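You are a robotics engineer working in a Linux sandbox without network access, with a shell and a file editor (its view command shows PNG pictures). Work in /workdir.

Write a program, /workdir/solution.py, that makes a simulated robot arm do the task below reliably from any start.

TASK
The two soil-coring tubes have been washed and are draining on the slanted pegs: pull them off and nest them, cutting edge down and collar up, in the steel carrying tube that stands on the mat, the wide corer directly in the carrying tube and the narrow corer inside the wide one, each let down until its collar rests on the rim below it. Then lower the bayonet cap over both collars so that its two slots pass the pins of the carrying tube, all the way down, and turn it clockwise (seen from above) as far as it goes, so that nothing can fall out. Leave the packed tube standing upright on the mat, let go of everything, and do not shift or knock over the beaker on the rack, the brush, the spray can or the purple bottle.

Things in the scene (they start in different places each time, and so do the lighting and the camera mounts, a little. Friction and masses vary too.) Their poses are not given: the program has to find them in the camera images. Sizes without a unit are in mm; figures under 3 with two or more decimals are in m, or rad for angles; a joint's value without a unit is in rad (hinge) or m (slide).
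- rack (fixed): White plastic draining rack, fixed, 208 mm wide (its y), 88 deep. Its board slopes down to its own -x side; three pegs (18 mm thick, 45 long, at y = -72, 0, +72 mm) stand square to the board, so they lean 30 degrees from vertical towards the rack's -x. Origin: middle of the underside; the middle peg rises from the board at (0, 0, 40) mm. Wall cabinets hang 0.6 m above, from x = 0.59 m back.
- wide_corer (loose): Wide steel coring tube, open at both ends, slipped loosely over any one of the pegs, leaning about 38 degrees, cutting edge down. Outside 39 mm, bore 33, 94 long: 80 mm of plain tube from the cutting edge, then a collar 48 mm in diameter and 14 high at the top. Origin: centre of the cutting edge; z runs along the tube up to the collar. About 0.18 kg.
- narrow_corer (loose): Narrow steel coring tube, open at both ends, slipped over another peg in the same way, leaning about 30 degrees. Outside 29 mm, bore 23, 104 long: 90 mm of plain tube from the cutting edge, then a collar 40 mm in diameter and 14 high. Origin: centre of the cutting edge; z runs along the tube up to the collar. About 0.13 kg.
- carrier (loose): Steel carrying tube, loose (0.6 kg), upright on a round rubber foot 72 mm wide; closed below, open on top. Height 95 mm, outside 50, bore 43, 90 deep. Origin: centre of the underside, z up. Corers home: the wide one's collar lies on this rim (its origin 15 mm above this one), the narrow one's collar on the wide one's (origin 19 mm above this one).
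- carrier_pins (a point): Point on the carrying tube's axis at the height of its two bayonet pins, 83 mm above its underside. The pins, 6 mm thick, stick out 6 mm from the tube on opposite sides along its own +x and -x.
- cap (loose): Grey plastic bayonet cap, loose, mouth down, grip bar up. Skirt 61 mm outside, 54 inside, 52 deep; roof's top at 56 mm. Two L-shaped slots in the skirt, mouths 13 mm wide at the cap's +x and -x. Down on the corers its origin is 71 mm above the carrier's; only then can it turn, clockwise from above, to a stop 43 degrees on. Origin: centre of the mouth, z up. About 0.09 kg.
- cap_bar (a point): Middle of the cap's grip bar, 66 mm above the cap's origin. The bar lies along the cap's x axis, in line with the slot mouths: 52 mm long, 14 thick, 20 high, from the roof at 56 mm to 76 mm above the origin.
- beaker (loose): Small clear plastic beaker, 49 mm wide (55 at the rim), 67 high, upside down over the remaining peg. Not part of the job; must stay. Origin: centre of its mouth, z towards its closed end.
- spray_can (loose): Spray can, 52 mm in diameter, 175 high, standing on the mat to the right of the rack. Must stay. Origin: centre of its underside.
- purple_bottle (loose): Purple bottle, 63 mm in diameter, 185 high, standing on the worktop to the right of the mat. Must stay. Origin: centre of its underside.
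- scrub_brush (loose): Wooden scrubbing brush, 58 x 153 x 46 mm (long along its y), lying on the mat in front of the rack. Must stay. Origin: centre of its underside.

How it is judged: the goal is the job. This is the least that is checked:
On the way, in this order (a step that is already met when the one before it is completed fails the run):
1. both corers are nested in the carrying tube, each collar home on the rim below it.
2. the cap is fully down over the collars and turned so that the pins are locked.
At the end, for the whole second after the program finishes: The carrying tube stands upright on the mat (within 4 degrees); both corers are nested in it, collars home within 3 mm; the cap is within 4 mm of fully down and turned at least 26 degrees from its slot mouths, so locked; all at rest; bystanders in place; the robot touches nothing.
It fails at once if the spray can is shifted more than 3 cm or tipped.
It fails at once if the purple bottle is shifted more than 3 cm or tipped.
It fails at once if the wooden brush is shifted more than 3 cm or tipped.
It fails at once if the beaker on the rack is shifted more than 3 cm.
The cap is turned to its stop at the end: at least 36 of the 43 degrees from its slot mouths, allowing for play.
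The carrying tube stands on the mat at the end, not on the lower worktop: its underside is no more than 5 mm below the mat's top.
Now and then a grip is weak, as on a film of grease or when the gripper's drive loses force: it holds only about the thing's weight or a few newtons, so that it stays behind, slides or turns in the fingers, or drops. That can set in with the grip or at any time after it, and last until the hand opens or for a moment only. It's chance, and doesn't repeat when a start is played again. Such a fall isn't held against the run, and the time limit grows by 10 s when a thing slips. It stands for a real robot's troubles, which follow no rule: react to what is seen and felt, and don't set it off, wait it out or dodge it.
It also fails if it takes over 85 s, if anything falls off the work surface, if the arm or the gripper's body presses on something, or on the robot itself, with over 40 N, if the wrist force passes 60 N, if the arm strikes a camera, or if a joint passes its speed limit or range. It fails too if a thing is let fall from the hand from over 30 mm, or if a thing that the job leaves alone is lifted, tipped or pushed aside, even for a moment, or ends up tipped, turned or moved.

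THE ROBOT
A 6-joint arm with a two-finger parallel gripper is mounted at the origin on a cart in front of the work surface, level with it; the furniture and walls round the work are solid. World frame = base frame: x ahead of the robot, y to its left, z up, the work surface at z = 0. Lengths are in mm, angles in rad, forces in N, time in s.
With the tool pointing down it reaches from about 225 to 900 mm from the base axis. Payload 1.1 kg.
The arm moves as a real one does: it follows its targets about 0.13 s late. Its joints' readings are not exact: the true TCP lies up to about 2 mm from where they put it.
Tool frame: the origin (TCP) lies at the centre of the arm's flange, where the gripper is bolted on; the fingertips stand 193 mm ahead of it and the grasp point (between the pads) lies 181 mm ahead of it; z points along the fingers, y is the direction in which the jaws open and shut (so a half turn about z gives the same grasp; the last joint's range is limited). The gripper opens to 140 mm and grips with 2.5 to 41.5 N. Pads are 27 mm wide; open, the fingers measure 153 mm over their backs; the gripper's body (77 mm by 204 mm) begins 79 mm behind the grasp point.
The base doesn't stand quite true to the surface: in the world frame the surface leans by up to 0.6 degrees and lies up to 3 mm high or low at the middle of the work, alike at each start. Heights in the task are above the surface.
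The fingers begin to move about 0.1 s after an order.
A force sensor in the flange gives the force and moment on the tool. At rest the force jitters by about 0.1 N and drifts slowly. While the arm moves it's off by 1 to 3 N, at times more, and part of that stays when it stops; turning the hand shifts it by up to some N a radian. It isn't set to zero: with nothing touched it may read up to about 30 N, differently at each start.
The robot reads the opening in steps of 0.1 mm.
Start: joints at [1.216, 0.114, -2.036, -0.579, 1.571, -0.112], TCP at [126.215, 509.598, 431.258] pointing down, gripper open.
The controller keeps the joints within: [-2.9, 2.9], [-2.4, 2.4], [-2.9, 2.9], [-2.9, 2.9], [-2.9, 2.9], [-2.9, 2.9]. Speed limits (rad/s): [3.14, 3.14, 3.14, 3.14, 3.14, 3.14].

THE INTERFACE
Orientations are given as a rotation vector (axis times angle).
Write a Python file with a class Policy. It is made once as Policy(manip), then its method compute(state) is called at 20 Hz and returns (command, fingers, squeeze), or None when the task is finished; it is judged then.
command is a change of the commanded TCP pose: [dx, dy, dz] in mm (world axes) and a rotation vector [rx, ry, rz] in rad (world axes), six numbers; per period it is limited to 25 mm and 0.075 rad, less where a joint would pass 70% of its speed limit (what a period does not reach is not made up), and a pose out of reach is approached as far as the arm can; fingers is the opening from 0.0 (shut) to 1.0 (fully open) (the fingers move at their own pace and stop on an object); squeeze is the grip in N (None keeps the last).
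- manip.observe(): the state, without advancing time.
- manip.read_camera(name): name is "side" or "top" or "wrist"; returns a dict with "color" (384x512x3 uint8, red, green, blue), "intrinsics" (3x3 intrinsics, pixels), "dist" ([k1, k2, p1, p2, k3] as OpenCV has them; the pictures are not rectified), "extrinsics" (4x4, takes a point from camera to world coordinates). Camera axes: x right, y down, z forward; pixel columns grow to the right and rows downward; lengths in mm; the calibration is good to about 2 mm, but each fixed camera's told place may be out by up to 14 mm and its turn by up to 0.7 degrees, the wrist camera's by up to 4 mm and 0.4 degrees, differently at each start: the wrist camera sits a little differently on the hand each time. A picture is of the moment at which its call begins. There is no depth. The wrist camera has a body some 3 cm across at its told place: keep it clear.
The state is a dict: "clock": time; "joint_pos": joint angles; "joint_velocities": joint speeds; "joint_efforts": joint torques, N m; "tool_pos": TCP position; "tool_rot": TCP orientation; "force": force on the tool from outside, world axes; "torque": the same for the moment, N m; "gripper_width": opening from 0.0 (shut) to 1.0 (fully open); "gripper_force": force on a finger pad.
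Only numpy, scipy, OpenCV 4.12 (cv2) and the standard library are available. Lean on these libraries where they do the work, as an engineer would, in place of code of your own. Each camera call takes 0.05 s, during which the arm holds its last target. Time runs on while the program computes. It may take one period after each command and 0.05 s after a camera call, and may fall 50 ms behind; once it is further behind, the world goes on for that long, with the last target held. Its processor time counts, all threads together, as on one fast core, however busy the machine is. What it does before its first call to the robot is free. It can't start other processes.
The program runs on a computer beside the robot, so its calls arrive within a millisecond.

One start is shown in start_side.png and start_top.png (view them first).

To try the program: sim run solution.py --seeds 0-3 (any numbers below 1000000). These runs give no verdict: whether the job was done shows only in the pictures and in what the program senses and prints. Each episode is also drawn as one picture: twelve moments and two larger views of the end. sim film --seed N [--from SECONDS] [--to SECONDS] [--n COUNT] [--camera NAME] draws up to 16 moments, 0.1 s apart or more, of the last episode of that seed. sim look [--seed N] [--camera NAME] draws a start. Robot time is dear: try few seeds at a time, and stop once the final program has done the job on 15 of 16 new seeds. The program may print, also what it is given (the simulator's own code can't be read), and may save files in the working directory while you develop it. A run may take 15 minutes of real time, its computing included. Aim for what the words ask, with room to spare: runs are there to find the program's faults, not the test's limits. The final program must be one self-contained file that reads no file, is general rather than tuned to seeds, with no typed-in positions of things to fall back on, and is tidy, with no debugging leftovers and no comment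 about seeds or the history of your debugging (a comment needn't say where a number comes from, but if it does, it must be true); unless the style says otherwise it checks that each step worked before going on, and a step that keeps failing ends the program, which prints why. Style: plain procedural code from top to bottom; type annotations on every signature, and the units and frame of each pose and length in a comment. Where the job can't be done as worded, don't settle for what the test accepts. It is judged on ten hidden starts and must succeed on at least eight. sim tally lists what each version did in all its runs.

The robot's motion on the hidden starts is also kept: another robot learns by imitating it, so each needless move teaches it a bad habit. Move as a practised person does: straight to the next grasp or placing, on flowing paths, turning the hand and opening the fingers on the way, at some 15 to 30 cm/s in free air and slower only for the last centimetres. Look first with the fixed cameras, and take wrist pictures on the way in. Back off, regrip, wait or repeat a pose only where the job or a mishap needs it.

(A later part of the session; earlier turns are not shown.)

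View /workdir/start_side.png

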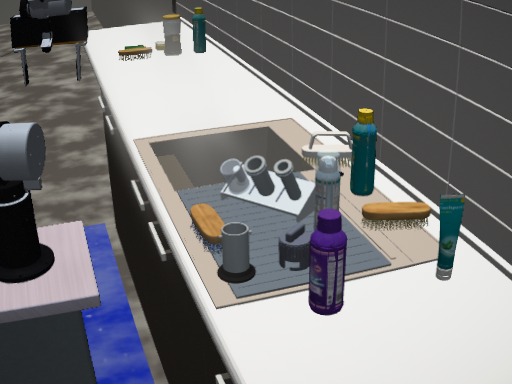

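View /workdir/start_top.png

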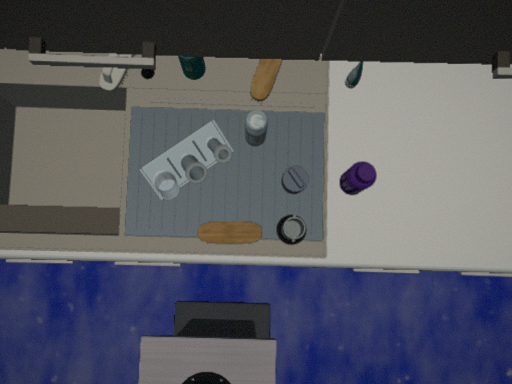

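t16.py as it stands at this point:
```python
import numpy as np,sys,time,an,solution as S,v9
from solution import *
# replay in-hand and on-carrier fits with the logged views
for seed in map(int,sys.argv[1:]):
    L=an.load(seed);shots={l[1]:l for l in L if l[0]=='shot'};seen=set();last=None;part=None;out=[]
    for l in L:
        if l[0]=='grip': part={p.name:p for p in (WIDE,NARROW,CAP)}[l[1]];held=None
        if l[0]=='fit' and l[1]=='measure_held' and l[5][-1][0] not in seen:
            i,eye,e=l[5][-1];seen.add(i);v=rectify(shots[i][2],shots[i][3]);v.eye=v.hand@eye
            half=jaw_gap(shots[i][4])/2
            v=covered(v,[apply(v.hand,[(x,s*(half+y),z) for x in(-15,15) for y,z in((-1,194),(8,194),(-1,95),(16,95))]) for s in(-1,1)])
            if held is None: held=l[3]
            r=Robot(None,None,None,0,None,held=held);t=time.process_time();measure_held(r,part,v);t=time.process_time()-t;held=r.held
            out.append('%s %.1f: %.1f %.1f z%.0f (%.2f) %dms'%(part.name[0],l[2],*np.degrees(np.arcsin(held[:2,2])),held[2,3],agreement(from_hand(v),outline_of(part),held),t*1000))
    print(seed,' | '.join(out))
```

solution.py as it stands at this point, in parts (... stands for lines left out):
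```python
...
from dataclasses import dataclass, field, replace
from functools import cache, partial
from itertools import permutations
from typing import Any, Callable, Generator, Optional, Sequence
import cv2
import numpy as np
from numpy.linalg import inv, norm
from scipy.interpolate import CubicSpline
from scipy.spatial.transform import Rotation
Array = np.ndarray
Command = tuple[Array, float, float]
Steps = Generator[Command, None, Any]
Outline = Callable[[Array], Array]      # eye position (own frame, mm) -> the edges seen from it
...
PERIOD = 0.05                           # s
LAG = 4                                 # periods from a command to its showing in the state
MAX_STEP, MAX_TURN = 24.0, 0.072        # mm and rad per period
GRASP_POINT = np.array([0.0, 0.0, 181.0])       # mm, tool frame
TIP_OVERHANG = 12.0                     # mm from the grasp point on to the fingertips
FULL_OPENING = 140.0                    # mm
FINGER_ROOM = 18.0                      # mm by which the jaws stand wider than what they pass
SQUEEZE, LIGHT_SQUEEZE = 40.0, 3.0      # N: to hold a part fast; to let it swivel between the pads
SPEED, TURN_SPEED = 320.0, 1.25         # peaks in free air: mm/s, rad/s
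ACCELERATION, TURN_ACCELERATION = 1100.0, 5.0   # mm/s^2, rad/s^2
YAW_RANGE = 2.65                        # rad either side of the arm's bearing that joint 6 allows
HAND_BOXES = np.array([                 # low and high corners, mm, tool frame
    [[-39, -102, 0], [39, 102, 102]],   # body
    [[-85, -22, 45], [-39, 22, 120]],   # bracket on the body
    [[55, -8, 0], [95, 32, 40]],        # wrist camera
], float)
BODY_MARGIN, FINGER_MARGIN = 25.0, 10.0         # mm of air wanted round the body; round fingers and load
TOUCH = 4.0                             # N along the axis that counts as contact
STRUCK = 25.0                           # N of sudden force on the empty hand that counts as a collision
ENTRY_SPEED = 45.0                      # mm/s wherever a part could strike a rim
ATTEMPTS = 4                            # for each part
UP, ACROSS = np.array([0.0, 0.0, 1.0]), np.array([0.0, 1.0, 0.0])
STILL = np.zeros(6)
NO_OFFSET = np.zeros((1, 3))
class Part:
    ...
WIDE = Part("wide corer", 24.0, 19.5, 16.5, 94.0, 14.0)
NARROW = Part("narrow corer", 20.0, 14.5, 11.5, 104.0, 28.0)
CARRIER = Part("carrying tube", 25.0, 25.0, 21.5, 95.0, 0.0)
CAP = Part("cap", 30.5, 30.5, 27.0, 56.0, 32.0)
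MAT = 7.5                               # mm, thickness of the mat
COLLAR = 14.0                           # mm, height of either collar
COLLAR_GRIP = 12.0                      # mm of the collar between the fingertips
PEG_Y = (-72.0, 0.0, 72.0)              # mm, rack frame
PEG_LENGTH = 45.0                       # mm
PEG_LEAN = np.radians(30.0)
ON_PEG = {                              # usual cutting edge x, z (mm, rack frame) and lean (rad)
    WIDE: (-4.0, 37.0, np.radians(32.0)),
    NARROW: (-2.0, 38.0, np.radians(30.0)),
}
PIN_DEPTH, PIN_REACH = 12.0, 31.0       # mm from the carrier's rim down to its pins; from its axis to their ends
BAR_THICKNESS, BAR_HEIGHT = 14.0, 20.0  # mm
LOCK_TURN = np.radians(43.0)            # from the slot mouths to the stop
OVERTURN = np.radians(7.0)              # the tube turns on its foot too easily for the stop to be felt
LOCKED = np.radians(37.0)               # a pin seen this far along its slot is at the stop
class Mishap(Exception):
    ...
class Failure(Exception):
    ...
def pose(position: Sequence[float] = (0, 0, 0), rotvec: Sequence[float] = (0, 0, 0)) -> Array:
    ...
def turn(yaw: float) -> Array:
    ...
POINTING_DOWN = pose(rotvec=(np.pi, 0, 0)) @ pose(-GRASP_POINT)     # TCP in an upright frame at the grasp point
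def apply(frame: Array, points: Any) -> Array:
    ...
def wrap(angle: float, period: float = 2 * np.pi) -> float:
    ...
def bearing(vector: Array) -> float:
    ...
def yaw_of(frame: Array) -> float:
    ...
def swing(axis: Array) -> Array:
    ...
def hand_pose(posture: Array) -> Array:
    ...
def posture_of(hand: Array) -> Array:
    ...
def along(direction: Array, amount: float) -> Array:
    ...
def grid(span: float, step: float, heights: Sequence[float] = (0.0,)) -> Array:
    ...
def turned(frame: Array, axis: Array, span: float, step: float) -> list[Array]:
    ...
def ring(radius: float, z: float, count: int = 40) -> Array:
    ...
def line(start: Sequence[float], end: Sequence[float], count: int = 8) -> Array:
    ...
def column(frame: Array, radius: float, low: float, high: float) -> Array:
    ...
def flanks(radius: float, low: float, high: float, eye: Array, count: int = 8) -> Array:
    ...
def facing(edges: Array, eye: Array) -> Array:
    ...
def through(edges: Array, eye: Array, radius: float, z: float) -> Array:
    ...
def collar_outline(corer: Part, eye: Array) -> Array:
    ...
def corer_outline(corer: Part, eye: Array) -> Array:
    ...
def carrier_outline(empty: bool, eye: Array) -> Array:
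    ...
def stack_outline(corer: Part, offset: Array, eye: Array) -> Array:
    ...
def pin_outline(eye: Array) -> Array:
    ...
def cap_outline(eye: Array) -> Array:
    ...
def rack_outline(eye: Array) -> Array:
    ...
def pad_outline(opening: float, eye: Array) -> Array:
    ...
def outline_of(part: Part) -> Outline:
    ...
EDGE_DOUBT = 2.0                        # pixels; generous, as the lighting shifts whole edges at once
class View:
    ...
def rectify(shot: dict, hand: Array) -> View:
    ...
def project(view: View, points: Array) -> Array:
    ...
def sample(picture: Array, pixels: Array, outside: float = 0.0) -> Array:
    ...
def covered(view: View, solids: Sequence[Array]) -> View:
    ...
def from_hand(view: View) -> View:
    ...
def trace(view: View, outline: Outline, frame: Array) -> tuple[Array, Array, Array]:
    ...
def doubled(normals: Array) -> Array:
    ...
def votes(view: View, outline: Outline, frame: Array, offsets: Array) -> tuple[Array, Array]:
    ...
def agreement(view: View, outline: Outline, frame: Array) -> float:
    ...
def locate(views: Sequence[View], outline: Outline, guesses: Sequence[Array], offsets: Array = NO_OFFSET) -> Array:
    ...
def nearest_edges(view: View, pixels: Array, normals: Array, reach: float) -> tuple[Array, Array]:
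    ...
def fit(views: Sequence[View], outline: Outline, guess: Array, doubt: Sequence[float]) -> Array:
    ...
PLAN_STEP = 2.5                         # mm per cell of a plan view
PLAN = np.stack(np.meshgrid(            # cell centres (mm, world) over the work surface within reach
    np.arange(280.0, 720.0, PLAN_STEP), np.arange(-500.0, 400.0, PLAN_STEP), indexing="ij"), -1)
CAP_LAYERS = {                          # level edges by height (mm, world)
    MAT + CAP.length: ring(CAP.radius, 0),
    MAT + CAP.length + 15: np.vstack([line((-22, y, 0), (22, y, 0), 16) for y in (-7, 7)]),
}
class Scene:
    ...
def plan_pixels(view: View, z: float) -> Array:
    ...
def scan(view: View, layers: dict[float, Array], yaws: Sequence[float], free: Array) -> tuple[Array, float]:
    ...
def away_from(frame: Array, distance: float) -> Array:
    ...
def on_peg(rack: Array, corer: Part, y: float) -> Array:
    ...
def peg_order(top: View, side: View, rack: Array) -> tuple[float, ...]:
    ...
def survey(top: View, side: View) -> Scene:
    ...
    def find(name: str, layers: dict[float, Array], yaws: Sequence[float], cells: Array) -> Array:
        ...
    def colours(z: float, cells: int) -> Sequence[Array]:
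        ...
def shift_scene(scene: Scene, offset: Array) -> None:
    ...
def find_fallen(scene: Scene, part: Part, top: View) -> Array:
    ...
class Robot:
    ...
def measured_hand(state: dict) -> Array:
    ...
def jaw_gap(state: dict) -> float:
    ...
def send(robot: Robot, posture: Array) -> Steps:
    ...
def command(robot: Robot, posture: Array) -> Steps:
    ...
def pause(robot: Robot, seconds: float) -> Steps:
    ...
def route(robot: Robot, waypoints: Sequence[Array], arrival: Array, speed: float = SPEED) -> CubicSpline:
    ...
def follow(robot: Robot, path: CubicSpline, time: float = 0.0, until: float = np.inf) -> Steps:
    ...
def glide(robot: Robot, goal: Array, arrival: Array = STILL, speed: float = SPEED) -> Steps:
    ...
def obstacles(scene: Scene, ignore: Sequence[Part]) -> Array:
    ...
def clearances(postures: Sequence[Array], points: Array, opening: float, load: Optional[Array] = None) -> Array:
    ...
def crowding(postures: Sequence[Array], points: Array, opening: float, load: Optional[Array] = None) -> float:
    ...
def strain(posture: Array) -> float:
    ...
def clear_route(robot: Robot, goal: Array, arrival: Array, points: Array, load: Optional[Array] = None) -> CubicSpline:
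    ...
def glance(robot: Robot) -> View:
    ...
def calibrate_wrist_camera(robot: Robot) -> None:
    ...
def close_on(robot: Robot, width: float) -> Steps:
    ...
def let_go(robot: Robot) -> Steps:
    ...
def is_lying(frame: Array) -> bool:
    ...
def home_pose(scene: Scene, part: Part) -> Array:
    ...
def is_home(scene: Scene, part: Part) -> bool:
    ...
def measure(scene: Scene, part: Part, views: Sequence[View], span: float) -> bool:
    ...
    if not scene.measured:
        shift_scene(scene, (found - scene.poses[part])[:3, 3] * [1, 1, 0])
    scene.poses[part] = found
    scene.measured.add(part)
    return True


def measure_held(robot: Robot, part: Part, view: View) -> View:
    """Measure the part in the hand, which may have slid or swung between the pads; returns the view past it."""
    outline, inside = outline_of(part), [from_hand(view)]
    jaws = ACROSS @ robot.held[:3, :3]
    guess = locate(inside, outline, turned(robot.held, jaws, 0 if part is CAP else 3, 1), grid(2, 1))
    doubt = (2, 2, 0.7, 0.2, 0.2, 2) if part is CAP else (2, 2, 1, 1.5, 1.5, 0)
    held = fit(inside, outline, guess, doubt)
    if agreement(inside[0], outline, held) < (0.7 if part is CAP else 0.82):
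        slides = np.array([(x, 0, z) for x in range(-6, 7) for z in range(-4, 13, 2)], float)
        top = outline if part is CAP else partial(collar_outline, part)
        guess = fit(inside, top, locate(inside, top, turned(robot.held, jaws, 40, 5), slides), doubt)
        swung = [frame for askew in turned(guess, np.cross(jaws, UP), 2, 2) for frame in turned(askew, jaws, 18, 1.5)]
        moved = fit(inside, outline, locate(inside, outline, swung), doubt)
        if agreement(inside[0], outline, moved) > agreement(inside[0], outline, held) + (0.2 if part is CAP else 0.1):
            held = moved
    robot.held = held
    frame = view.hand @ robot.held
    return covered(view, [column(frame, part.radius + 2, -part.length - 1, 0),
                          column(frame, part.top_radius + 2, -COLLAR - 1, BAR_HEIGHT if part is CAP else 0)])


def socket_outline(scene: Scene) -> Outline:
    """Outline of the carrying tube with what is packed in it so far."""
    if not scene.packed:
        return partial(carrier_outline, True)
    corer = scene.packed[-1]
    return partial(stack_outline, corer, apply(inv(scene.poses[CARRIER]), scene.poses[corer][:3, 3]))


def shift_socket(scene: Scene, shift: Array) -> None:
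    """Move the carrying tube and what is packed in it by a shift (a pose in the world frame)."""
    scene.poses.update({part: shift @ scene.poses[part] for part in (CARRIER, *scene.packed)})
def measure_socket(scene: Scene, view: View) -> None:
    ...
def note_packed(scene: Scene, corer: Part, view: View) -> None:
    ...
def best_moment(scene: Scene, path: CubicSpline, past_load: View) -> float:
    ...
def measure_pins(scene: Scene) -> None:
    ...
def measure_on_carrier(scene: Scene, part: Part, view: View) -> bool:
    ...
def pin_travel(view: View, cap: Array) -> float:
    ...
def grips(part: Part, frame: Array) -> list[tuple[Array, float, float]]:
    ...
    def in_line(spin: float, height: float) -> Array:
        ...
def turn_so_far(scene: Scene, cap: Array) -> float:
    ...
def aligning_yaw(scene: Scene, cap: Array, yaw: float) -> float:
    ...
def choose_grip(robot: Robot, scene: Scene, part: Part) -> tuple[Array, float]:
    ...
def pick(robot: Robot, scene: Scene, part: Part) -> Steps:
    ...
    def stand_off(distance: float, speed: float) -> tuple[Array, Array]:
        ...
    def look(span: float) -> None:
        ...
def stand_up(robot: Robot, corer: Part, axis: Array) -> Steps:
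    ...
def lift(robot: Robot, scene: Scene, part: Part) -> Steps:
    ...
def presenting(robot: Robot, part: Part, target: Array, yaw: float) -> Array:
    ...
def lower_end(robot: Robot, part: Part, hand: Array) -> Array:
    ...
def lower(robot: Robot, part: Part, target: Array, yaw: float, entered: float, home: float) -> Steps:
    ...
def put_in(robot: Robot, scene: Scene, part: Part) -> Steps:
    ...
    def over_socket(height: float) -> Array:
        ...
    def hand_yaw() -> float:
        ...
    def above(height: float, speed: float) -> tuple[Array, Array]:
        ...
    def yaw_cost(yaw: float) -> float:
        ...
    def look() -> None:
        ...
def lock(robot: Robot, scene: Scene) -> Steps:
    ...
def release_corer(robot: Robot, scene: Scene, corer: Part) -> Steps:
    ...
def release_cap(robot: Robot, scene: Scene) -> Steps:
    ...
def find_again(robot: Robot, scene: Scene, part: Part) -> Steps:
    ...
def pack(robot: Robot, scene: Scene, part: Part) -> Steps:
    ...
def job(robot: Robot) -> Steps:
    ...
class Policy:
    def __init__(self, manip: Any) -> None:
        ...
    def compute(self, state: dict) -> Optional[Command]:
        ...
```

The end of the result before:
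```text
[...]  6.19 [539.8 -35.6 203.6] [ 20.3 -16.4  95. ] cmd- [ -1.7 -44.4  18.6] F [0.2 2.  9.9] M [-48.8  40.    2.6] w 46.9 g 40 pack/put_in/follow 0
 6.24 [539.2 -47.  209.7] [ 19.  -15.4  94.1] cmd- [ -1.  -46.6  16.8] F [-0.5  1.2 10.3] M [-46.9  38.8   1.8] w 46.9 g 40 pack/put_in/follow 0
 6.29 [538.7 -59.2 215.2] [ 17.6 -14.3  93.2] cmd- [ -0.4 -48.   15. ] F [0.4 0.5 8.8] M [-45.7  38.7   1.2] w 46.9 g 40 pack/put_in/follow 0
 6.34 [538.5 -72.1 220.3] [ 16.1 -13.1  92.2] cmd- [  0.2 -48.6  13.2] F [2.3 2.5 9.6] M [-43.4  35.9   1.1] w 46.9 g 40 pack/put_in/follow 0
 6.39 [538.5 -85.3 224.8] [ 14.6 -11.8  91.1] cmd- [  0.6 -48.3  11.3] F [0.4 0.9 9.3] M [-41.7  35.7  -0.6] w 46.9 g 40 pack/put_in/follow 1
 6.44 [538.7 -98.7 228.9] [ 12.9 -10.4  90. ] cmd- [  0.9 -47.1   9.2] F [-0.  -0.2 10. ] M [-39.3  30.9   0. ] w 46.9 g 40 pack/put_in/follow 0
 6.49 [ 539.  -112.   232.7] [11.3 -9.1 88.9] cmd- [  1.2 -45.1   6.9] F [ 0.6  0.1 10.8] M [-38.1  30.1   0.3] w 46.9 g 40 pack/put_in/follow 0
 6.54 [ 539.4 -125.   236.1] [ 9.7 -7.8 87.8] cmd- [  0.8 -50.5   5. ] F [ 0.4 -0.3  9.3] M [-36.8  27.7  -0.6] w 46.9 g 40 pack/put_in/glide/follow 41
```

```bash
cd /workdir && cat > t21.py <<'P'
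import numpy as np,sys,time,an,pickle,os,solution as S
from solution import *
from multiprocessing import Pool
cv2.setNumThreads(1)
def frames(seed):
    L=an.load(seed);shots={l[1]:l for l in L if l[0]=='shot'};out={};n=0
    for l in L:
        if l[0]=='grip': part=l[1];n=0
        if l[0]=='fit' and l[1]=='measure_held' and l[5][-1][0] not in out:
            i,eye,e=l[5][-1];n+=1
            if part!='cap' and n<=3: out[i]=(seed,part,n,shots[i],eye,l[4])
    return list(out.values())
def test(f):
    seed,name,n,sh,eye,true=f;part=WIDE if name[0]=='w' else NARROW
    v=rectify(sh[2],sh[3]);v.eye=v.hand@eye;half=jaw_gap(sh[4])/2
    v=covered(v,[apply(v.hand,[(x,s*(half+y),z) for x in(-15,15) for y,z in((-1,194),(8,194),(-1,95),(16,95))]) for s in(-1,1)])
    E=[]
    for a in A:
        g=pose((0,0,187))@pose(rotvec=(0,np.radians(a),0))@pose((0,0,-187))@true
        r=Robot(None,None,None,0,None,held=g);measure_held(r,part,v)
        E.append((apply(r.held,(0,0,-part.length))-apply(true,(0,0,-part.length)))[0])
    return E
A=[-15,-10,-7,-5,-4,-2,0,2,4,5,7,10,15]
if __name__=='__main__':
    F=[f for s in (4,5,6,7,8,9,10,11,12,13,14,15,17,20,102) for f in frames(s)]
    E=np.array(Pool(8).map(test,F));np.set_printoptions(precision=0,suppress=True,linewidth=200)
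    for n in (1,2,3):
        m=[f[2]==n for f in F];print('look',n,'bad per swing',(abs(E[m])>1.3).sum(0),'of',sum(m))
    for f,e in zip(F,E):
        if abs(e).max()>1.3: print(f[:3],e)
P
python3 t21.py
```

```text
look 1 bad per swing [ 0  0  3  0  0  0  0  0  1 12 21  2  1] of 30
look 2 bad per swing [0 1 2 1 0 0 0 0 0 1 3 0 0] of 30
look 3 bad per swing [ 2  2 12  0  0  0  0  0  1 26 21  4  1] of 30
(4, 'narrow corer', 1) [-0.  0.  0. -0. -0.  0.  0.  0.  0.  2.  5.  0. -0.]
(4, 'narrow corer', 3) [-0.  0. -6. -0. -0.  0.  0. -0.  0.  4.  7. -1. -0.]
(5, 'wide corer', 1) [ 0.  0. -0. -0.  0.  0.  0.  0.  0.  1.  3.  0.  0.]
(5, 'wide corer', 3) [ 0.  0. -0. -0. -0.  0.  0.  0.  0.  7.  7. -0.  0.]
(5, 'narrow corer', 1) [-0.  1. -0. -0. -0.  0. -0. -0.  0.  3.  5. -0. -0.]
(5, 'narrow corer', 2) [ -0. -11.  -0.   0.   0.   0.   0.   0.   0.   0.  -1.  -0.  -0.]
(5, 'narrow corer', 3) [ -0. -10.  -6.  -0.  -0.   0.   0.   0.   0.   3.   7.  -0.  -0.]
(6, 'wide corer', 1) [-1.  0. -1. -0. -0.  0.  0.  0.  0.  1.  4. -1.  0.]
(6, 'wide corer', 3) [-0. -0. -4. -0. -0. -0.  0.  0.  0.  8. -1. -0. -0.]
(6, 'narrow corer', 1) [ 0.  0.  1. -0. -0.  0.  0.  0.  0.  2.  5.  0.  0.]
(6, 'narrow corer', 3) [-0.  0. -0. -0. -0.  0.  0.  0.  0.  8.  8.  0. -0.]
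(7, 'wide corer', 1) [ 0.  0.  0. -0. -0.  0.  0.  0.  0.  0.  3.  0.  1.]
(7, 'wide corer', 2) [-0.  0. -1. -0. -0.  0.  0.  0.  0.  3. -0.  0. -1.]
(7, 'wide corer', 3) [ 6. -0. -3. -0. -0. -0. -0. -0.  0.  3. -0. -0. -1.]
(7, 'narrow corer', 1) [-0.  0. -0. -0. -0.  0.  0.  0.  0.  3.  4. -0.  0.]
(7, 'narrow corer', 3) [-0. -0. -5. -0. -0.  0. -0. -0.  0.  5.  6. -0.  0.]
(8, 'wide corer', 1) [ 0.  0.  0. -0. -0.  0.  0.  0.  0.  0.  4.  0.  0.]
(8, 'wide corer', 3) [-1. -0. -1. -0.  0.  0.  0.  0.  0. 12. 12. 12. -1.]
(8, 'narrow corer', 1) [-1.  0.  0. -0. -0.  0.  0.  0.  0.  2.  4. -0. -0.]
(8, 'narrow corer', 3) [-1.  0. -5. -0. -0.  0.  0.  0.  0.  8.  8. 13. -1.]
(9, 'wide corer', 1) [-1.  0.  0. -0. -0.  0.  0.  0.  0.  1.  4.  0.  0.]
(9, 'wide corer', 2) [-0.  0. -1. -0. -0.  0.  0.  0.  0.  0.  3. -0. -1.]
(9, 'wide corer', 3) [-1. -0.  0. -0. -0.  0.  0. -0.  0.  1.  0. -0. -0.]
(9, 'narrow corer', 1) [-0. -1. -1. -0. -0. -0. -0. -0.  4.  3.  5. -0. -0.]
(9, 'narrow corer', 3) [ 0. -1. -0. -0. -0.  0.  0. -0.  0.  6.  6. -1. -0.]
(10, 'wide corer', 2) [-0. -0. -0.  0.  0.  0.  0.  0.  0.  0.  2. -1. -1.]
(10, 'wide corer', 3) [-1. -0. -0. -0. -0.  0.  0.  0.  0. -0. -0. 11. -1.]
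(10, 'narrow corer', 1) [-1.  0.  0. -0.  0.  0.  0.  0.  0.  2.  5. -0.  0.]
(10, 'narrow corer', 3) [ 1. -0.  0. -0. -0.  0.  0.  0.  0.  8.  8. -0.  1.]
(11, 'wide corer', 1) [ 0.  0. -4. -0.  0.  0.  0.  0.  0.  1.  1.  0.  1.]
(11, 'wide corer', 2) [-1.  0. -4. -2.  0.  0.  0.  0.  0.  1. -0.  0.  0.]
(11, 'narrow corer', 1) [-1.  0. -5. -0. -0.  0.  0.  0.  0.  0. 11. 11. -9.]
(11, 'narrow corer', 3) [-1.  0. 10. -0.  0.  0.  0.  0.  0.  7.  7. -1.  0.]
(12, 'wide corer', 1) [-0.  0.  0. -0. -0.  0.  0.  0.  0.  1.  4. -0.  0.]
(12, 'wide corer', 3) [-0. -0. -1. -0. -0. -0.  0.  0.  0.  8.  8. -0. -0.]
(12, 'narrow corer', 1) [-0.  0.  0. -0. -0.  0.  0. -0.  0.  2.  5.  0. -0.]
(12, 'narrow corer', 3) [ -1. -10.  -5.  -0.  -0.  -0.   0.   0.   0.   8.   8.  -1.  -1.]
(13, 'wide corer', 1) [-1.  0.  0. -0. -0.  0.  0.  0.  0.  0.  3. -1.  0.]
(13, 'wide corer', 2) [-1.  0. -1. -0. -0.  0.  0.  0.  0.  0.  2. -0.  0.]
(13, 'wide corer', 3) [-1. -0. -3. -0. -0. -0. -0. -0.  0.  8. 11. -0. -0.]
(13, 'narrow corer', 1) [-0.  0. -0. -0.  0.  0.  0.  0.  0.  1.  5. -0.  0.]
(13, 'narrow corer', 3) [ 0.  0. -0. -0. -0.  0.  0. -0.  0.  8.  8. -0. -0.]
(14, 'wide corer', 1) [ 0.  0. -3. -0.  0.  0.  0.  0.  0.  0. -0.  0.  0.]
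(14, 'wide corer', 3) [-73.  -1.  -4.  -0.  -0.   0.   0.   0.   0.   9.  11.  -1.  -0.]
(14, 'narrow corer', 1) [-1.  0. -1. -0.  0.  0.  0.  0.  0.  1.  9.  9. -1.]
(15, 'wide corer', 1) [ 0.  0.  1. -0.  0.  0.  0.  0.  0.  0.  3.  0.  0.]
(15, 'wide corer', 3) [ 0.  0. -0. -0.  0.  0.  0.  0.  0.  2. -0.  0.  0.]
(15, 'narrow corer', 3) [ 0.  0. -5. -0. -0.  0.  0.  0.  0.  3.  8. -0.  0.]
(17, 'wide corer', 3) [-1.  0. -0. -0. -0.  0.  0.  0.  0.  8.  8. -0. -1.]
(17, 'narrow corer', 1) [-0.  1.  0. -0.  0.  0.  0.  0.  0.  3. -1.  0.  1.]
(17, 'narrow corer', 3) [-1. -1. -1. -0. -0. -0. -0. -0.  7.  7.  7. -1. -1.]
(20, 'wide corer', 1) [-0.  0.  0. -0.  0.  0.  0.  0.  0.  0.  4.  0.  0.]
(20, 'wide corer', 3) [-1.  0. 11. -0.  0.  0.  0.  0.  0. 11. 11. 11. -0.]
(20, 'narrow corer', 1) [-1. -1. -1. -0.  0.  0.  0.  0.  0.  3.  5. -1. -1.]
(20, 'narrow corer', 3) [-1. -0. -0. -0. -0.  0.  0.  0.  0.  8.  8. -0. -0.]
(102, 'wide corer', 1) [-0.  0.  0. -0. -0.  0.  0.  0.  0.  2. -1. -0.  0.]
(102, 'wide corer', 3) [-1.  0.  0. -0. -0. -0.  0. -0.  0. 11. 11. -0. -0.]
(102, 'narrow corer', 1) [-0.  0.  0. -0. -0.  0.  0.  0.  0.  4. -1. -0. -0.]
(102, 'narrow corer', 2) [-1. -0. -6. -0. -0. -0. -0. -0.  0.  0. -1. -0. -0.]
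(102, 'narrow corer', 3) [-1. -0. -1. -0. -0. -0. -0. -0.  0.  6. -1. -0. -1.]
```

```bash
cd /workdir && cp solution.py v13.py; for span in 9 12; do sed -i -E "s/turned\(robot.held, jaws, 0 if part is CAP else [0-9]+, 1\)/turned(robot.held, jaws, 0 if part is CAP else $span, 1)/" solution.py; sed -i 's/^A=.*/A=[-20,-15,-12,-10,-7,-5,-2.5,0,1.5,3.5,5,7,10,12,15,20]/' t21.py; python3 t21.py; done
```

```text
look 1 bad per swing [ 0  1  7  0  0  0  0  0  0  0  0  0  0 25  2  0] of 30
look 2 bad per swing [1 0 4 0 0 0 0 0 0 0 0 0 0 4 0 1] of 30
look 3 bad per swing [ 1  5 10  0  0  0  0  0  0  0  0  0  4 20  7  1] of 30
(4, 'wide corer', 1) [ 1.  0. -0. -0.  0.  0. -0.  0.  0. -0.  0.  0.  0.  3.  1. -0.]
(4, 'narrow corer', 1) [ 1. -0. -0. -0.  0.  0.  0.  0. -0.  0. -0.  0.  0.  5. -0.  1.]
(4, 'narrow corer', 3) [-0. -0. -0. -0.  0. -0. -0.  0. -0. -0. -0. -0.  0.  4. -0. -1.]
(5, 'wide corer', 1) [-1.  0. -2.  0.  0.  0.  0.  0.  0.  0.  0.  0.  0.  2.  0. -1.]
(5, 'wide corer', 2) [-1.  0. -2.  0.  0.  0.  0.  0.  0.  0.  0. -0.  0.  0. -1. -1.]
(5, 'narrow corer', 1) [-1. -0. -0. -0.  0.  0. -0. -0. -0. -0. -0. -0. -0.  4. -0. -1.]
(5, 'narrow corer', 3) [-17. -10.  -5.   0.   0.   0.   0.   0.   0.   0.  -0.   0.   0.   5.  -0. -20.]
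(6, 'wide corer', 1) [ 1. -1. -0. -0.  0.  0.  0.  0.  0.  0.  0.  0.  0.  3.  0. -1.]
(6, 'wide corer', 3) [ 0. -0. -3. -0. -0. -0. -0.  0. -0. -0. -0. -0.  0. -0. -0. -1.]
(6, 'narrow corer', 1) [ 0.  0. -0. -0.  0.  0.  0.  0. -0. -0.  0.  0.  0.  4.  0.  1.]
(6, 'narrow corer', 2) [ 0.  0. -1.  0.  0.  0.  0.  0.  0.  0.  0.  0.  0.  0. -0. -0.]
(6, 'narrow corer', 3) [-0. -8. -3. -0.  0.  0.  0.  0. -0. -0.  0.  0.  0.  8.  8. -0.]
(7, 'wide corer', 1) [-0.  0. -0. -0.  0.  0.  0.  0.  0.  0.  0.  0.  0.  2.  1.  0.]
(7, 'wide corer', 3) [-0.  6. -3. -0. -0. -0. -0. -0. -0. -0. -0. -0.  0.  4. -1. -0.]
(7, 'narrow corer', 1) [ 1. -0.  0. -0. -0.  0. -0.  0.  0.  0. -0.  0.  0.  4.  0. -0.]
(7, 'narrow corer', 3) [-0. -0. -3. -0. -0.  0. -0. -0. -0. -0. -0.  0.  5.  5.  0. -0.]
(8, 'wide corer', 1) [ 0.  0. -0. -0.  0.  0.  0.  0.  0.  0.  0.  0.  0.  3.  0.  0.]
(8, 'wide corer', 3) [-0. -1. -0. -0.  0.  0.  0.  0.  0.  0.  0.  0.  0. 12. 12. -0.]
(8, 'narrow corer', 1) [ 0. -1. -2. -0. -0.  0. -0.  0. -0.  0. -0.  0.  0.  4. -0. -1.]
(8, 'narrow corer', 3) [-0. -1. -3. -0.  0.  0.  0.  0. -0.  0.  0.  0.  8.  6. 13. -0.]
(9, 'wide corer', 1) [ 0. -1. -0. -0.  0. -0.  0.  0.  0.  0.  0.  0.  0.  3.  0.  0.]
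(9, 'wide corer', 2) [-0. -0. -0. -0.  0.  0. -0.  0.  0.  0.  0.  0.  0.  3. -1. -0.]
(9, 'narrow corer', 1) [-0. -0. -1. -0. -0. -0. -0. -0. -0. -0. -0. -0.  0.  4. -0. -0.]
(9, 'narrow corer', 3) [-0.  0. -0. -0.  0.  0.  0.  0. -0. -0. -0. -0.  0.  6. -0. -0.]
(10, 'wide corer', 1) [ 0. -1. -0.  0.  0.  0.  0.  0.  0.  0.  0.  0.  0.  2.  0. -1.]
(10, 'narrow corer', 1) [ 0. -1. -0. -0.  0.  0.  0.  0.  0.  0.  0.  0.  0.  4.  0.  0.]
(10, 'narrow corer', 3) [-0.  1. -1. -0.  0.  0.  0.  0.  0.  0.  0.  0.  0.  8.  1. -0.]
(11, 'wide corer', 1) [ 1.  0. -3.  0.  0.  0.  0.  0.  0.  0.  0.  0.  0. -0.  1.  1.]
(11, 'wide corer', 2) [ 0. -1. -2.  0.  0.  0.  0.  0.  0.  0.  0.  0.  0.  2.  0.  0.]
(11, 'wide corer', 3) [ 0. -1. -2.  0.  0.  0.  0.  0.  0.  0.  0.  0.  0. -0. 11. -1.]
(11, 'narrow corer', 1) [ 0. -8. -4. -0.  0.  0.  0.  0. -0.  0.  0. -0.  0. -0. 11.  0.]
(11, 'narrow corer', 3) [ 0. -1. -0.  0.  0.  0.  0.  0.  0.  0.  0.  0.  7.  7.  9. -1.]
(12, 'wide corer', 1) [ 0. -0. -0. -0.  0.  0.  0.  0.  0.  0.  0.  0.  0.  3.  0. -1.]
(12, 'wide corer', 3) [ 0. -0. -1. -0.  0. -0. -0.  0. -0. -0. -0. -0.  0.  3. -0. -1.]
(12, 'narrow corer', 1) [ 0. -0. -1. -0.  0.  0.  0.  0. -0.  0. -0. -0.  0.  4. -0.  1.]
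(12, 'narrow corer', 3) [-0. -8. -3. -0. -0. -0. -0.  0. -0. -0. -0. -0.  0.  8.  8. -1.]
(13, 'wide corer', 1) [ 0. -1. -0. -0.  0.  0.  0.  0.  0.  0.  0.  0.  0.  3.  0.  0.]
(13, 'wide corer', 3) [ 0. -1. -0. -0. -0. -0. -0. -0. -0. -0. -0. -0.  0.  9. -0. -1.]
(13, 'narrow corer', 1) [ 0. -0. -0.  0.  0.  0.  0.  0.  0.  0.  0.  0.  0.  4.  0.  0.]
(13, 'narrow corer', 3) [ 0.  0. -0. -0.  0. -0.  0.  0. -0. -0. -0. -0.  0.  8. -0. -1.]
(14, 'wide corer', 1) [ 0.  0. -0.  0.  0.  0.  0.  0.  0.  0.  0.  0.  0.  2.  0. -1.]
(14, 'wide corer', 2) [ 0.  0. -0.  0.  0.  0.  0.  0.  0.  0.  0.  0.  0.  2.  0. -1.]
(14, 'wide corer', 3) [-1. -7. -0. -0.  0.  0.  0.  0.  0.  0.  0.  0.  0. -0. -0. -1.]
(14, 'narrow corer', 1) [ 0. -1. -1. -0.  0.  0.  0.  0.  0.  0.  0.  0.  0.  9.  9. -1.]
(14, 'narrow corer', 3) [-1. -1. -1. -0.  0.  0.  0.  0. -0.  0.  0.  0.  0. 14. -1. -1.]
(15, 'wide corer', 1) [ 0.  0. -0.  0.  0.  0.  0.  0.  0.  0.  0.  0.  0.  2.  0.  0.]
(15, 'narrow corer', 1) [ 0.  0. -0. -0.  0.  0.  0.  0. -0. -0.  0. -0.  0.  4. -0. -0.]
(15, 'narrow corer', 3) [-1.  0. -2. -0.  0.  0. -0.  0.  0.  0.  0.  0.  0.  0.  0. -1.]
(17, 'wide corer', 3) [ 0. -1. -0. -0.  0. -0.  0.  0. -0. -0.  0. -0.  0.  8. -1. -1.]
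(17, 'narrow corer', 1) [ 1. -0. -0.  0.  0.  0.  0.  0.  0.  0.  0.  0.  0.  4.  1. -0.]
(17, 'narrow corer', 2) [-1. -1. -0. -0. -0. -0. -0. -0. -0. -0. -0. -0. -0. -0.  0. -1.]
(17, 'narrow corer', 3) [-1. -1. -3. -0. -0. -0. -0. -0. -0. -0. -0. -0.  7.  7. -1. -1.]
(20, 'wide corer', 1) [ 0. -0. -0.  0.  0.  0.  0.  0.  0.  0.  0.  0.  0.  3.  0. -0.]
(20, 'wide corer', 2) [ 0. -1. -2. -0.  0.  0.  0.  0.  0.  0.  0.  0.  0. -0. -0. -1.]
(20, 'narrow corer', 1) [-1. -1. -0. -0.  0.  0.  0.  0.  0.  0.  0.  0.  0.  5. -1. -1.]
(20, 'narrow corer', 2) [-0. -0. -1. -0.  0.  0.  0.  0.  0.  0.  0.  0.  0.  3.  0. -0.]
(20, 'narrow corer', 3) [-0. -1. -1. -0. -0. -0. -0.  0. -0. -0.  0.  0.  0.  8. -0. -0.]
(102, 'wide corer', 1) [ 1. -0. -2. -0.  0.  0.  0.  0.  0.  0.  0. -0.  0.  0.  0.  1.]
(102, 'wide corer', 3) [ 0. -1. -0. -0.  0.  0. -0.  0. -0.  0. -0. -0.  0.  7. -0.  0.]
(102, 'narrow corer', 1) [ 0. -0. -2. -0.  0.  0.  0.  0.  0.  0.  0.  0.  0.  0. -0. -1.]
(102, 'narrow corer', 3) [-0. -1. -0. -0. -0. -0. -0. -0. -0. -0. -0. -0. -0.  6. -1. -0.]
look 1 bad per swing [ 0  1  0  0  0  0  0  0  0  0  0  0  0  0 25  0] of 30
look 2 bad per swing [1 7 0 0 0 0 0 0 0 0 0 0 0 0 2 1] of 30
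look 3 bad per swing [ 3 10  0  0  0  0  0  0  0  0  0  0  0  0 17 10] of 30
(4, 'wide corer', 1) [ 1. -0. -0. -0.  0.  0. -0.  0.  0. -0.  0.  0.  0.  0.  3. -0.]
(4, 'wide corer', 3) [-0. -0. -0. -0. -0. -0. -0. -0. -0. -0. -0. -0. -0. -0. -0. 11.]
(5, 'wide corer', 1) [-1. -1.  0.  0.  0.  0.  0.  0.  0.  0.  0.  0.  0.  0.  2. -1.]
(5, 'wide corer', 2) [-1. -2.  0.  0.  0.  0.  0.  0.  0.  0.  0. -0. -0.  0.  0. -1.]
(5, 'wide corer', 3) [ 0.  0.  0.  0.  0.  0.  0.  0.  0.  0. -0.  0.  0. -0.  7. -0.]
(5, 'narrow corer', 1) [-1. -0. -0.  0.  0.  0. -0. -0. -0. -0. -0. -0. -0. -0.  4. -1.]
(5, 'narrow corer', 2) [-1. -4.  0.  0.  0.  0.  0.  0.  0.  0.  0. -0. -0. -0.  0. -1.]
(5, 'narrow corer', 3) [-12.  -0.   0.   0.   0.   0.   0.   0.   0.   0.  -0.   0.   0.  -0.  -0. -20.]
(6, 'wide corer', 1) [ 1. -0.  0.  0.  0.  0.  0.  0.  0.  0.  0.  0.  0.  0.  3. -1.]
(6, 'wide corer', 3) [ 0. -3. -0.  0. -0. -0. -0.  0. -0. -0. -0. -0. -0. -0.  8. -1.]
(6, 'narrow corer', 1) [ 0. -0.  0.  0.  0.  0.  0.  0. -0. -0.  0.  0. -0. -0.  4.  1.]
(6, 'narrow corer', 2) [ 0. -1.  0.  0.  0.  0.  0.  0.  0.  0.  0.  0.  0.  0.  0. -0.]
(6, 'narrow corer', 3) [-0. -3.  0.  0.  0.  0.  0.  0. -0. -0.  0.  0.  0. -0.  8. -0.]
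(7, 'wide corer', 1) [-0.  0.  0.  0.  0.  0.  0.  0.  0.  0.  0.  0.  0.  0.  2.  0.]
(7, 'wide corer', 2) [ 0. -3. -0. -0. -0. -0. -0.  0. -0.  0. -0.  0.  0. -0. -1.  0.]
(7, 'wide corer', 3) [-0. -3. -0. -0. -0. -0. -0. -0. -0. -0. -0. -0. -0. -0.  4. -0.]
(7, 'narrow corer', 1) [ 1. -0. -0. -0. -0.  0. -0.  0.  0.  0. -0.  0. -0. -0.  4. -0.]
(7, 'narrow corer', 3) [-0. -4. -0. -0. -0.  0. -0. -0. -0. -0. -0.  0. -0. -0.  5. -0.]
(8, 'wide corer', 1) [ 0. -0.  0.  0.  0.  0.  0.  0.  0.  0.  0.  0.  0.  0.  2.  0.]
(8, 'wide corer', 3) [-0. -1. -0.  0.  0.  0.  0.  0.  0.  0.  0.  0.  0. -0. 12. 12.]
(8, 'narrow corer', 1) [ 0. -0.  0.  0. -0.  0. -0.  0. -0.  0. -0.  0.  0. -0.  4. -1.]
(8, 'narrow corer', 3) [-0. -2.  0.  0.  0.  0.  0.  0. -0.  0.  0.  0. -0. -0.  8. 13.]
(9, 'wide corer', 1) [ 0. -0.  0.  0.  0. -0.  0.  0.  0.  0.  0.  0.  0.  0.  2.  0.]
(9, 'wide corer', 2) [-0. -0.  0.  0.  0.  0. -0.  0.  0.  0.  0.  0.  0. -0.  3. -0.]
(9, 'narrow corer', 1) [-0. -0. -0. -0. -0. -0. -0. -0. -0. -0. -0. -0. -0. -0.  4. -0.]
(9, 'narrow corer', 3) [-0. -0.  0.  0.  0.  0.  0.  0. -0. -0. -0. -0. -0. -0.  6. -0.]
(10, 'wide corer', 1) [ 0. -0.  0.  0.  0.  0.  0.  0.  0.  0.  0.  0.  0.  0.  2. -1.]
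(10, 'wide corer', 3) [-0. -1. -0.  0.  0.  0.  0.  0.  0.  0.  0.  0.  0.  0. -1. 11.]
(10, 'narrow corer', 1) [ 0. -0.  0.  0.  0.  0.  0.  0.  0.  0.  0.  0.  0.  0.  4.  0.]
(10, 'narrow corer', 3) [-0. -2.  0.  0.  0.  0.  0.  0.  0.  0.  0.  0.  0.  0.  8. -0.]
(11, 'wide corer', 1) [ 1. -3.  0.  0.  0.  0.  0.  0.  0.  0.  0.  0.  0.  0.  1.  1.]
(11, 'wide corer', 2) [ 0. -2.  0.  0.  0.  0.  0.  0.  0.  0.  0.  0.  0.  0.  2.  0.]
(11, 'wide corer', 3) [ 0. -2.  0.  0.  0.  0.  0.  0.  0.  0.  0.  0. -0. -0. -0. -1.]
(11, 'narrow corer', 1) [ 0. -0.  0.  0.  0.  0.  0.  0. -0.  0.  0. -0. -0. -0.  4.  0.]
(11, 'narrow corer', 3) [ 0. -0.  0.  0.  0.  0.  0.  0.  0.  0.  0.  0.  0.  0.  7. -1.]
(12, 'wide corer', 1) [ 0. -0.  0.  0.  0.  0.  0.  0.  0.  0.  0.  0.  0.  0.  3. -1.]
(12, 'narrow corer', 1) [ 0. -0.  0.  0.  0.  0.  0.  0. -0.  0. -0. -0. -0. -0.  4.  1.]
(12, 'narrow corer', 3) [-12.  -3.   0.   0.  -0.  -0.  -0.   0.  -0.  -0.  -0.  -0.  -0.  -0.   8.  -1.]
(13, 'wide corer', 1) [ 0. -0.  0.  0.  0.  0.  0.  0.  0.  0.  0.  0.  0.  0.  2.  0.]
(13, 'wide corer', 3) [ 0. -0. -0. -0. -0. -0. -0. -0. -0. -0. -0. -0. -0. -0. -0. 12.]
(13, 'narrow corer', 1) [ 0. -0.  0.  0.  0.  0.  0.  0.  0.  0.  0.  0. -0. -0.  4.  0.]
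(13, 'narrow corer', 3) [ 0. -0.  0.  0.  0. -0.  0.  0. -0. -0. -0. -0. -0. -0.  7. 14.]
(14, 'wide corer', 1) [ 0. -0.  0.  0.  0.  0.  0.  0.  0.  0.  0.  0.  0.  0.  2. -1.]
(14, 'wide corer', 3) [-1. -1.  0.  0.  0.  0.  0.  0.  0.  0.  0.  0.  0.  0. -0. 12.]
(14, 'narrow corer', 1) [ 0. -1.  0.  0.  0.  0.  0.  0.  0.  0.  0.  0.  0.  0.  9. -1.]
(14, 'narrow corer', 3) [-1. -1.  0.  0.  0.  0.  0.  0. -0.  0.  0.  0.  0.  0. -1. 14.]
(15, 'wide corer', 1) [ 0. -0.  0.  0.  0.  0.  0.  0.  0.  0.  0.  0.  0.  0.  2.  0.]
(15, 'narrow corer', 1) [ 0. -0.  0.  0.  0.  0.  0.  0. -0. -0.  0. -0. -0. -0.  4. -0.]
(15, 'narrow corer', 3) [-12.  -2.   0.   0.   0.   0.  -0.   0.   0.   0.   0.   0.  -0.  -0.   0.  -1.]
(17, 'wide corer', 3) [ 0. -0. -0.  0.  0. -0.  0.  0. -0. -0.  0. -0. -0. -0.  8. -1.]
(17, 'narrow corer', 1) [ 1. -0.  0.  0.  0.  0.  0.  0.  0.  0.  0.  0.  0.  0.  4. -0.]
(17, 'narrow corer', 2) [-1. -0. -0. -0. -0. -0. -0. -0. -0. -0. -0. -0. -0. -0.  0. -1.]
(17, 'narrow corer', 3) [-1. -1. -0. -0. -0. -0. -0. -0. -0. -0. -0. -0. -0. -0.  7. -1.]
(20, 'wide corer', 1) [ 0. -0.  0.  0.  0.  0.  0.  0.  0.  0.  0.  0.  0.  0.  3. -0.]
(20, 'wide corer', 2) [ 0. -3.  0.  0.  0.  0.  0.  0.  0.  0.  0.  0.  0.  0. -0. -1.]
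(20, 'wide corer', 3) [ 0. -0.  0.  0.  0.  0.  0.  0.  0.  0.  0.  0.  0.  0. -0. 11.]
(20, 'narrow corer', 1) [-1. -0.  0.  0.  0.  0.  0.  0.  0.  0.  0.  0.  0.  0.  5. -1.]
(20, 'narrow corer', 3) [-0. -2.  0.  0. -0. -0. -0.  0. -0. -0.  0.  0.  0. -0.  8. -0.]
(102, 'wide corer', 3) [ 0. -0.  0.  0.  0.  0. -0.  0. -0.  0. -0. -0. -0. -0.  7.  0.]
(102, 'narrow corer', 2) [-0. -6. -0. -0. -0. -0. -0. -0. -0. -0. -0. -0. -0. -0. -0. -1.]
(102, 'narrow corer', 3) [-0. -1. -0. -0. -0. -0. -0. -0. -0. -0. -0. -0. -0. -0.  6. -0.]
```

```bash
cd /workdir && python3 - <<'P'
s=open('solution.py').read()
a=s.index('def measure_held');b=s.index('def socket_outline')
s=s[:a]+'''def measure_held(robot: Robot, part: Part, view: View) -> View:
    """Measure the part in the hand, which may have slid or swung between the pads; returns the view past it."""
    def swung(frame: Array, span: float) -> list[Array]:
        pivot = pose((0, 0, -COLLAR_GRIP / 2))
        return [each @ inv(pivot) for each in turned(frame @ pivot, jaws, span, 1.25)]

    outline, inside = outline_of(part), [from_hand(view)]
    top = outline if part is CAP else partial(collar_outline, part)
    doubt = (2, 2, 0.7, 0.2, 0.2, 2) if part is CAP else (2, 2, 1, 1.5, 1.5, 0)
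    jaws = ACROSS @ robot.held[:3, :3]
    guess = locate(inside, top, [robot.held], grid(2, 1))
    held = fit(inside, outline, locate(inside, outline, swung(guess, 0 if part is CAP else 35)), doubt)
    score = agreement(inside[0], outline, held)
    if score < (0.7 if part is CAP else 0.8):
        slides = np.array([(x, 0, z) for x in range(-6, 7) for z in range(-4, 13, 2)], float)       # mm, tool frame
        guess = fit(inside, top, locate(inside, top, turned(robot.held, jaws, 40, 5), slides), doubt)
        guesses = [each for askew in turned(guess, np.cross(jaws, UP), 2, 2) for each in swung(askew, 15)]
        moved = fit(inside, outline, locate(inside, outline, guesses), doubt)
        if agreement(inside[0], outline, moved) > score + (0.2 if part is CAP else 0.05):
            held = moved
    robot.held = held
    frame = view.hand @ held
    return covered(view, [column(frame, part.radius + 2, -part.length - 1, 0),
                          column(frame, part.top_radius + 2, -COLLAR - 1, BAR_HEIGHT if part is CAP else 0)])


'''+s[b:]
open('solution.py','w').write(s)
P
sed -i 's/^A=.*/A=[-33,-27,-20,-15,-12,-9.4,-7,-4.4,-2.5,-0.6,0,0.6,1.9,3.5,5.6,7,10,12,15,20,27,33]/' t21.py; python3 t21.py; python3 t16.py 16 19 11 20 102 8
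```

```text
look 1 bad per swing [1 1 0 0 0 0 0 0 0 0 0 0 0 0 0 0 0 1 0 0 0 0] of 30
look 2 bad per swing [0 0 1 0 0 0 0 0 0 0 0 0 0 0 0 0 0 0 0 1 0 0] of 30
look 3 bad per swing [1 1 0 0 0 0 0 0 0 0 0 0 0 0 2 1 2 4 1 2 0 2] of 30
(4, 'narrow corer', 3) [-1. -0. -0. -0.  0.  0.  0. -0.  0. -0.  0. -0. -0. -0.  2.  6. -1.  0. -0. -0. -0. -0.]
(5, 'narrow corer', 3) [ -0.  -1.   0.   0.   0.   0.   0.   0.   0.   0.   0.   0.  -0.   0.  -0.  -0.   0.   0.  -0. -23.  -0.  -0.]
(7, 'wide corer', 3) [ 6. -0. -0. -0. -0. -0. -0. -0. -0. -0. -0. -0. -0. -0. -0. -0.  0.  0. -1. -0.  0.  0.]
(7, 'narrow corer', 3) [-1.  1. -0. -0.  0.  0. -0. -0. -0. -0. -0. -0. -0. -0. -0. -0.  0.  5. -0. -0. -0. -1.]
(8, 'narrow corer', 3) [ 0. -0.  0.  0.  0.  0.  0. -0.  0. -0.  0. -0. -0.  0. -0.  0.  0.  6. -1. -0.  0. -1.]
(9, 'narrow corer', 1) [-1.  4. -0. -0.  0.  0.  0. -0. -0. -0. -0. -0. -0. -0. -0. -0. -0. -1. -0. -0. -0. -0.]
(9, 'narrow corer', 3) [ 0.  0.  0.  0.  0.  0.  0. -0.  0. -0.  0. -0. -0.  0. -0. -0. -0. -0. -0. -0. -0.  7.]
(11, 'wide corer', 1) [-4.  1.  1.  0. -0.  1.  0.  0.  0.  0.  0.  0.  0.  0.  0.  0.  0. -4.  1.  1.  0.  0.]
(11, 'narrow corer', 3) [ 0.  0.  0.  0.  0.  0.  0.  0.  0.  0.  0.  0.  0.  0. -0.  0.  0. -0.  0.  0.  0.  7.]
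(12, 'narrow corer', 3) [-0. -1.  0.  0.  0.  0.  0. -0.  0. -0.  0. -0. -0. -0. -0. -0.  8.  8. -0. -0.  0. -0.]
(13, 'narrow corer', 3) [-0. -0.  0.  0.  0.  0. -0. -0.  0. -0.  0. -0. -0. -0. -0. -0. -0.  8. -0. -1.  0. -0.]
(15, 'narrow corer', 3) [  0.  -0.  -1.   0.  -0.   0.   0.  -0.   0.  -0.   0.  -0.  -0.  -0.   8.  -0.  -0.   0.   0. -10.  -1.  -0.]
(17, 'narrow corer', 2) [-1. -0. -1. -0. -0. -0. -0. -0. -0. -0. -0. -0. -0. -0. -0. -0. -0. -0. -0. -1. -0. -0.]
(17, 'narrow corer', 3) [-1. -1. -1. -1. -0. -0. -0. -0. -0. -0. -0. -0. -0. -0. -0. -0.  7. -0. -1. -1. -0. -0.]
(102, 'narrow corer', 3) [-1. -1. -0. -0. -0. -0. -0. -0. -0. -0. -0. -0. -0. -0. -0. -0. -0. -0. -1. -0. -0. -0.]
16 w 6.1: 1.1 -0.1 z182 (0.91) 19ms | w 6.8: 20.9 -0.7 z182 (0.90) 19ms | w 8.1: 14.5 -0.6 z182 (0.82) 17ms | n 14.0: 0.8 -0.0 z182 (0.92) 19ms | n 15.2: 28.3 -1.8 z182 (0.78) 55ms | n 16.5: 28.9 -1.9 z182 (0.81) 19ms | n 18.4: 29.1 -1.9 z182 (0.83) 20ms | n 20.2: 29.3 -1.9 z182 (0.86) 21ms | c 26.5: 0.2 0.0 z197 (0.92) 6ms | c 27.1: 0.2 0.1 z197 (0.91) 5ms | c 27.7: 0.2 0.1 z197 (0.75) 6ms
19 w 5.6: 0.6 0.3 z182 (0.95) 19ms | w 6.3: 0.4 0.3 z182 (0.97) 19ms | w 6.9: 0.4 0.3 z182 (0.85) 20ms | n 12.4: 0.2 -0.0 z182 (0.94) 19ms | n 30.0: 47.1 0.2 z176 (0.89) 57ms | n 30.8: 47.1 0.2 z176 (0.96) 21ms | n 31.6: 47.2 0.2 z175 (0.86) 20ms | c 36.7: 0.2 0.0 z197 (0.88) 5ms | c 37.3: 0.2 0.1 z197 (0.87) 5ms | c 37.9: 0.2 0.1 z197 (0.80) 5ms
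11 w 4.8: 0.6 0.6 z182 (0.79) 65ms | w 6.9: 0.1 0.3 z182 (0.90) 20ms | w 7.4: -0.0 0.4 z181 (0.93) 23ms | n 13.1: 0.3 0.1 z182 (0.78) 63ms | n 14.2: 0.2 0.2 z182 (0.90) 20ms | n 14.7: 0.2 0.2 z181 (0.91) 20ms | c 19.8: 0.3 0.0 z196 (0.87) 4ms | c 20.4: 0.3 0.0 z196 (0.80) 4ms | c 21.0: 0.3 0.0 z196 (0.74) 4ms
20 w 5.8: 0.8 -0.1 z182 (0.94) 21ms | w 6.8: 0.5 0.1 z182 (0.90) 20ms | w 7.4: 0.3 0.1 z181 (0.86) 19ms | n 12.9: 0.7 0.1 z182 (0.96) 20ms | n 14.2: 0.5 0.1 z182 (0.87) 19ms | n 14.8: 0.4 0.2 z182 (0.87) 21ms | c 26.9: 0.2 0.1 z197 (0.92) 4ms | c 27.7: 0.2 0.1 z197 (0.78) 5ms | c 28.3: 0.3 0.1 z197 (0.59) 39ms
102 w 5.1: 0.6 0.3 z182 (0.88) 20ms | w 6.1: 0.3 0.2 z182 (0.91) 20ms | w 6.7: 0.2 0.2 z182 (0.94) 20ms | n 11.6: 1.0 -0.4 z182 (0.83) 19ms | n 12.3: 5.5 -0.7 z181 (0.90) 20ms | n 13.0: 5.4 -0.6 z182 (0.93) 19ms | c 18.3: 0.1 0.1 z179 (0.79) 6ms | c 18.9: 0.1 0.1 z179 (0.88) 5ms | c 19.8: 0.1 0.1 z179 (0.87) 4ms
8 w 5.9: 1.4 0.4 z182 (0.93) 19ms | w 6.6: 4.7 0.3 z181 (0.96) 19ms | w 7.2: 5.1 0.3 z181 (0.91) 19ms | n 12.3: 0.4 0.4 z182 (0.94) 19ms | n 13.2: 0.3 0.4 z182 (0.96) 20ms | n 13.8: 0.2 0.4 z182 (0.91) 19ms | c 20.2: 0.2 0.1 z197 (0.90) 4ms | c 20.8: 0.2 0.1 z197 (0.93) 4ms | c 21.4: 0.3 0.1 z198 (0.83) 4ms
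```

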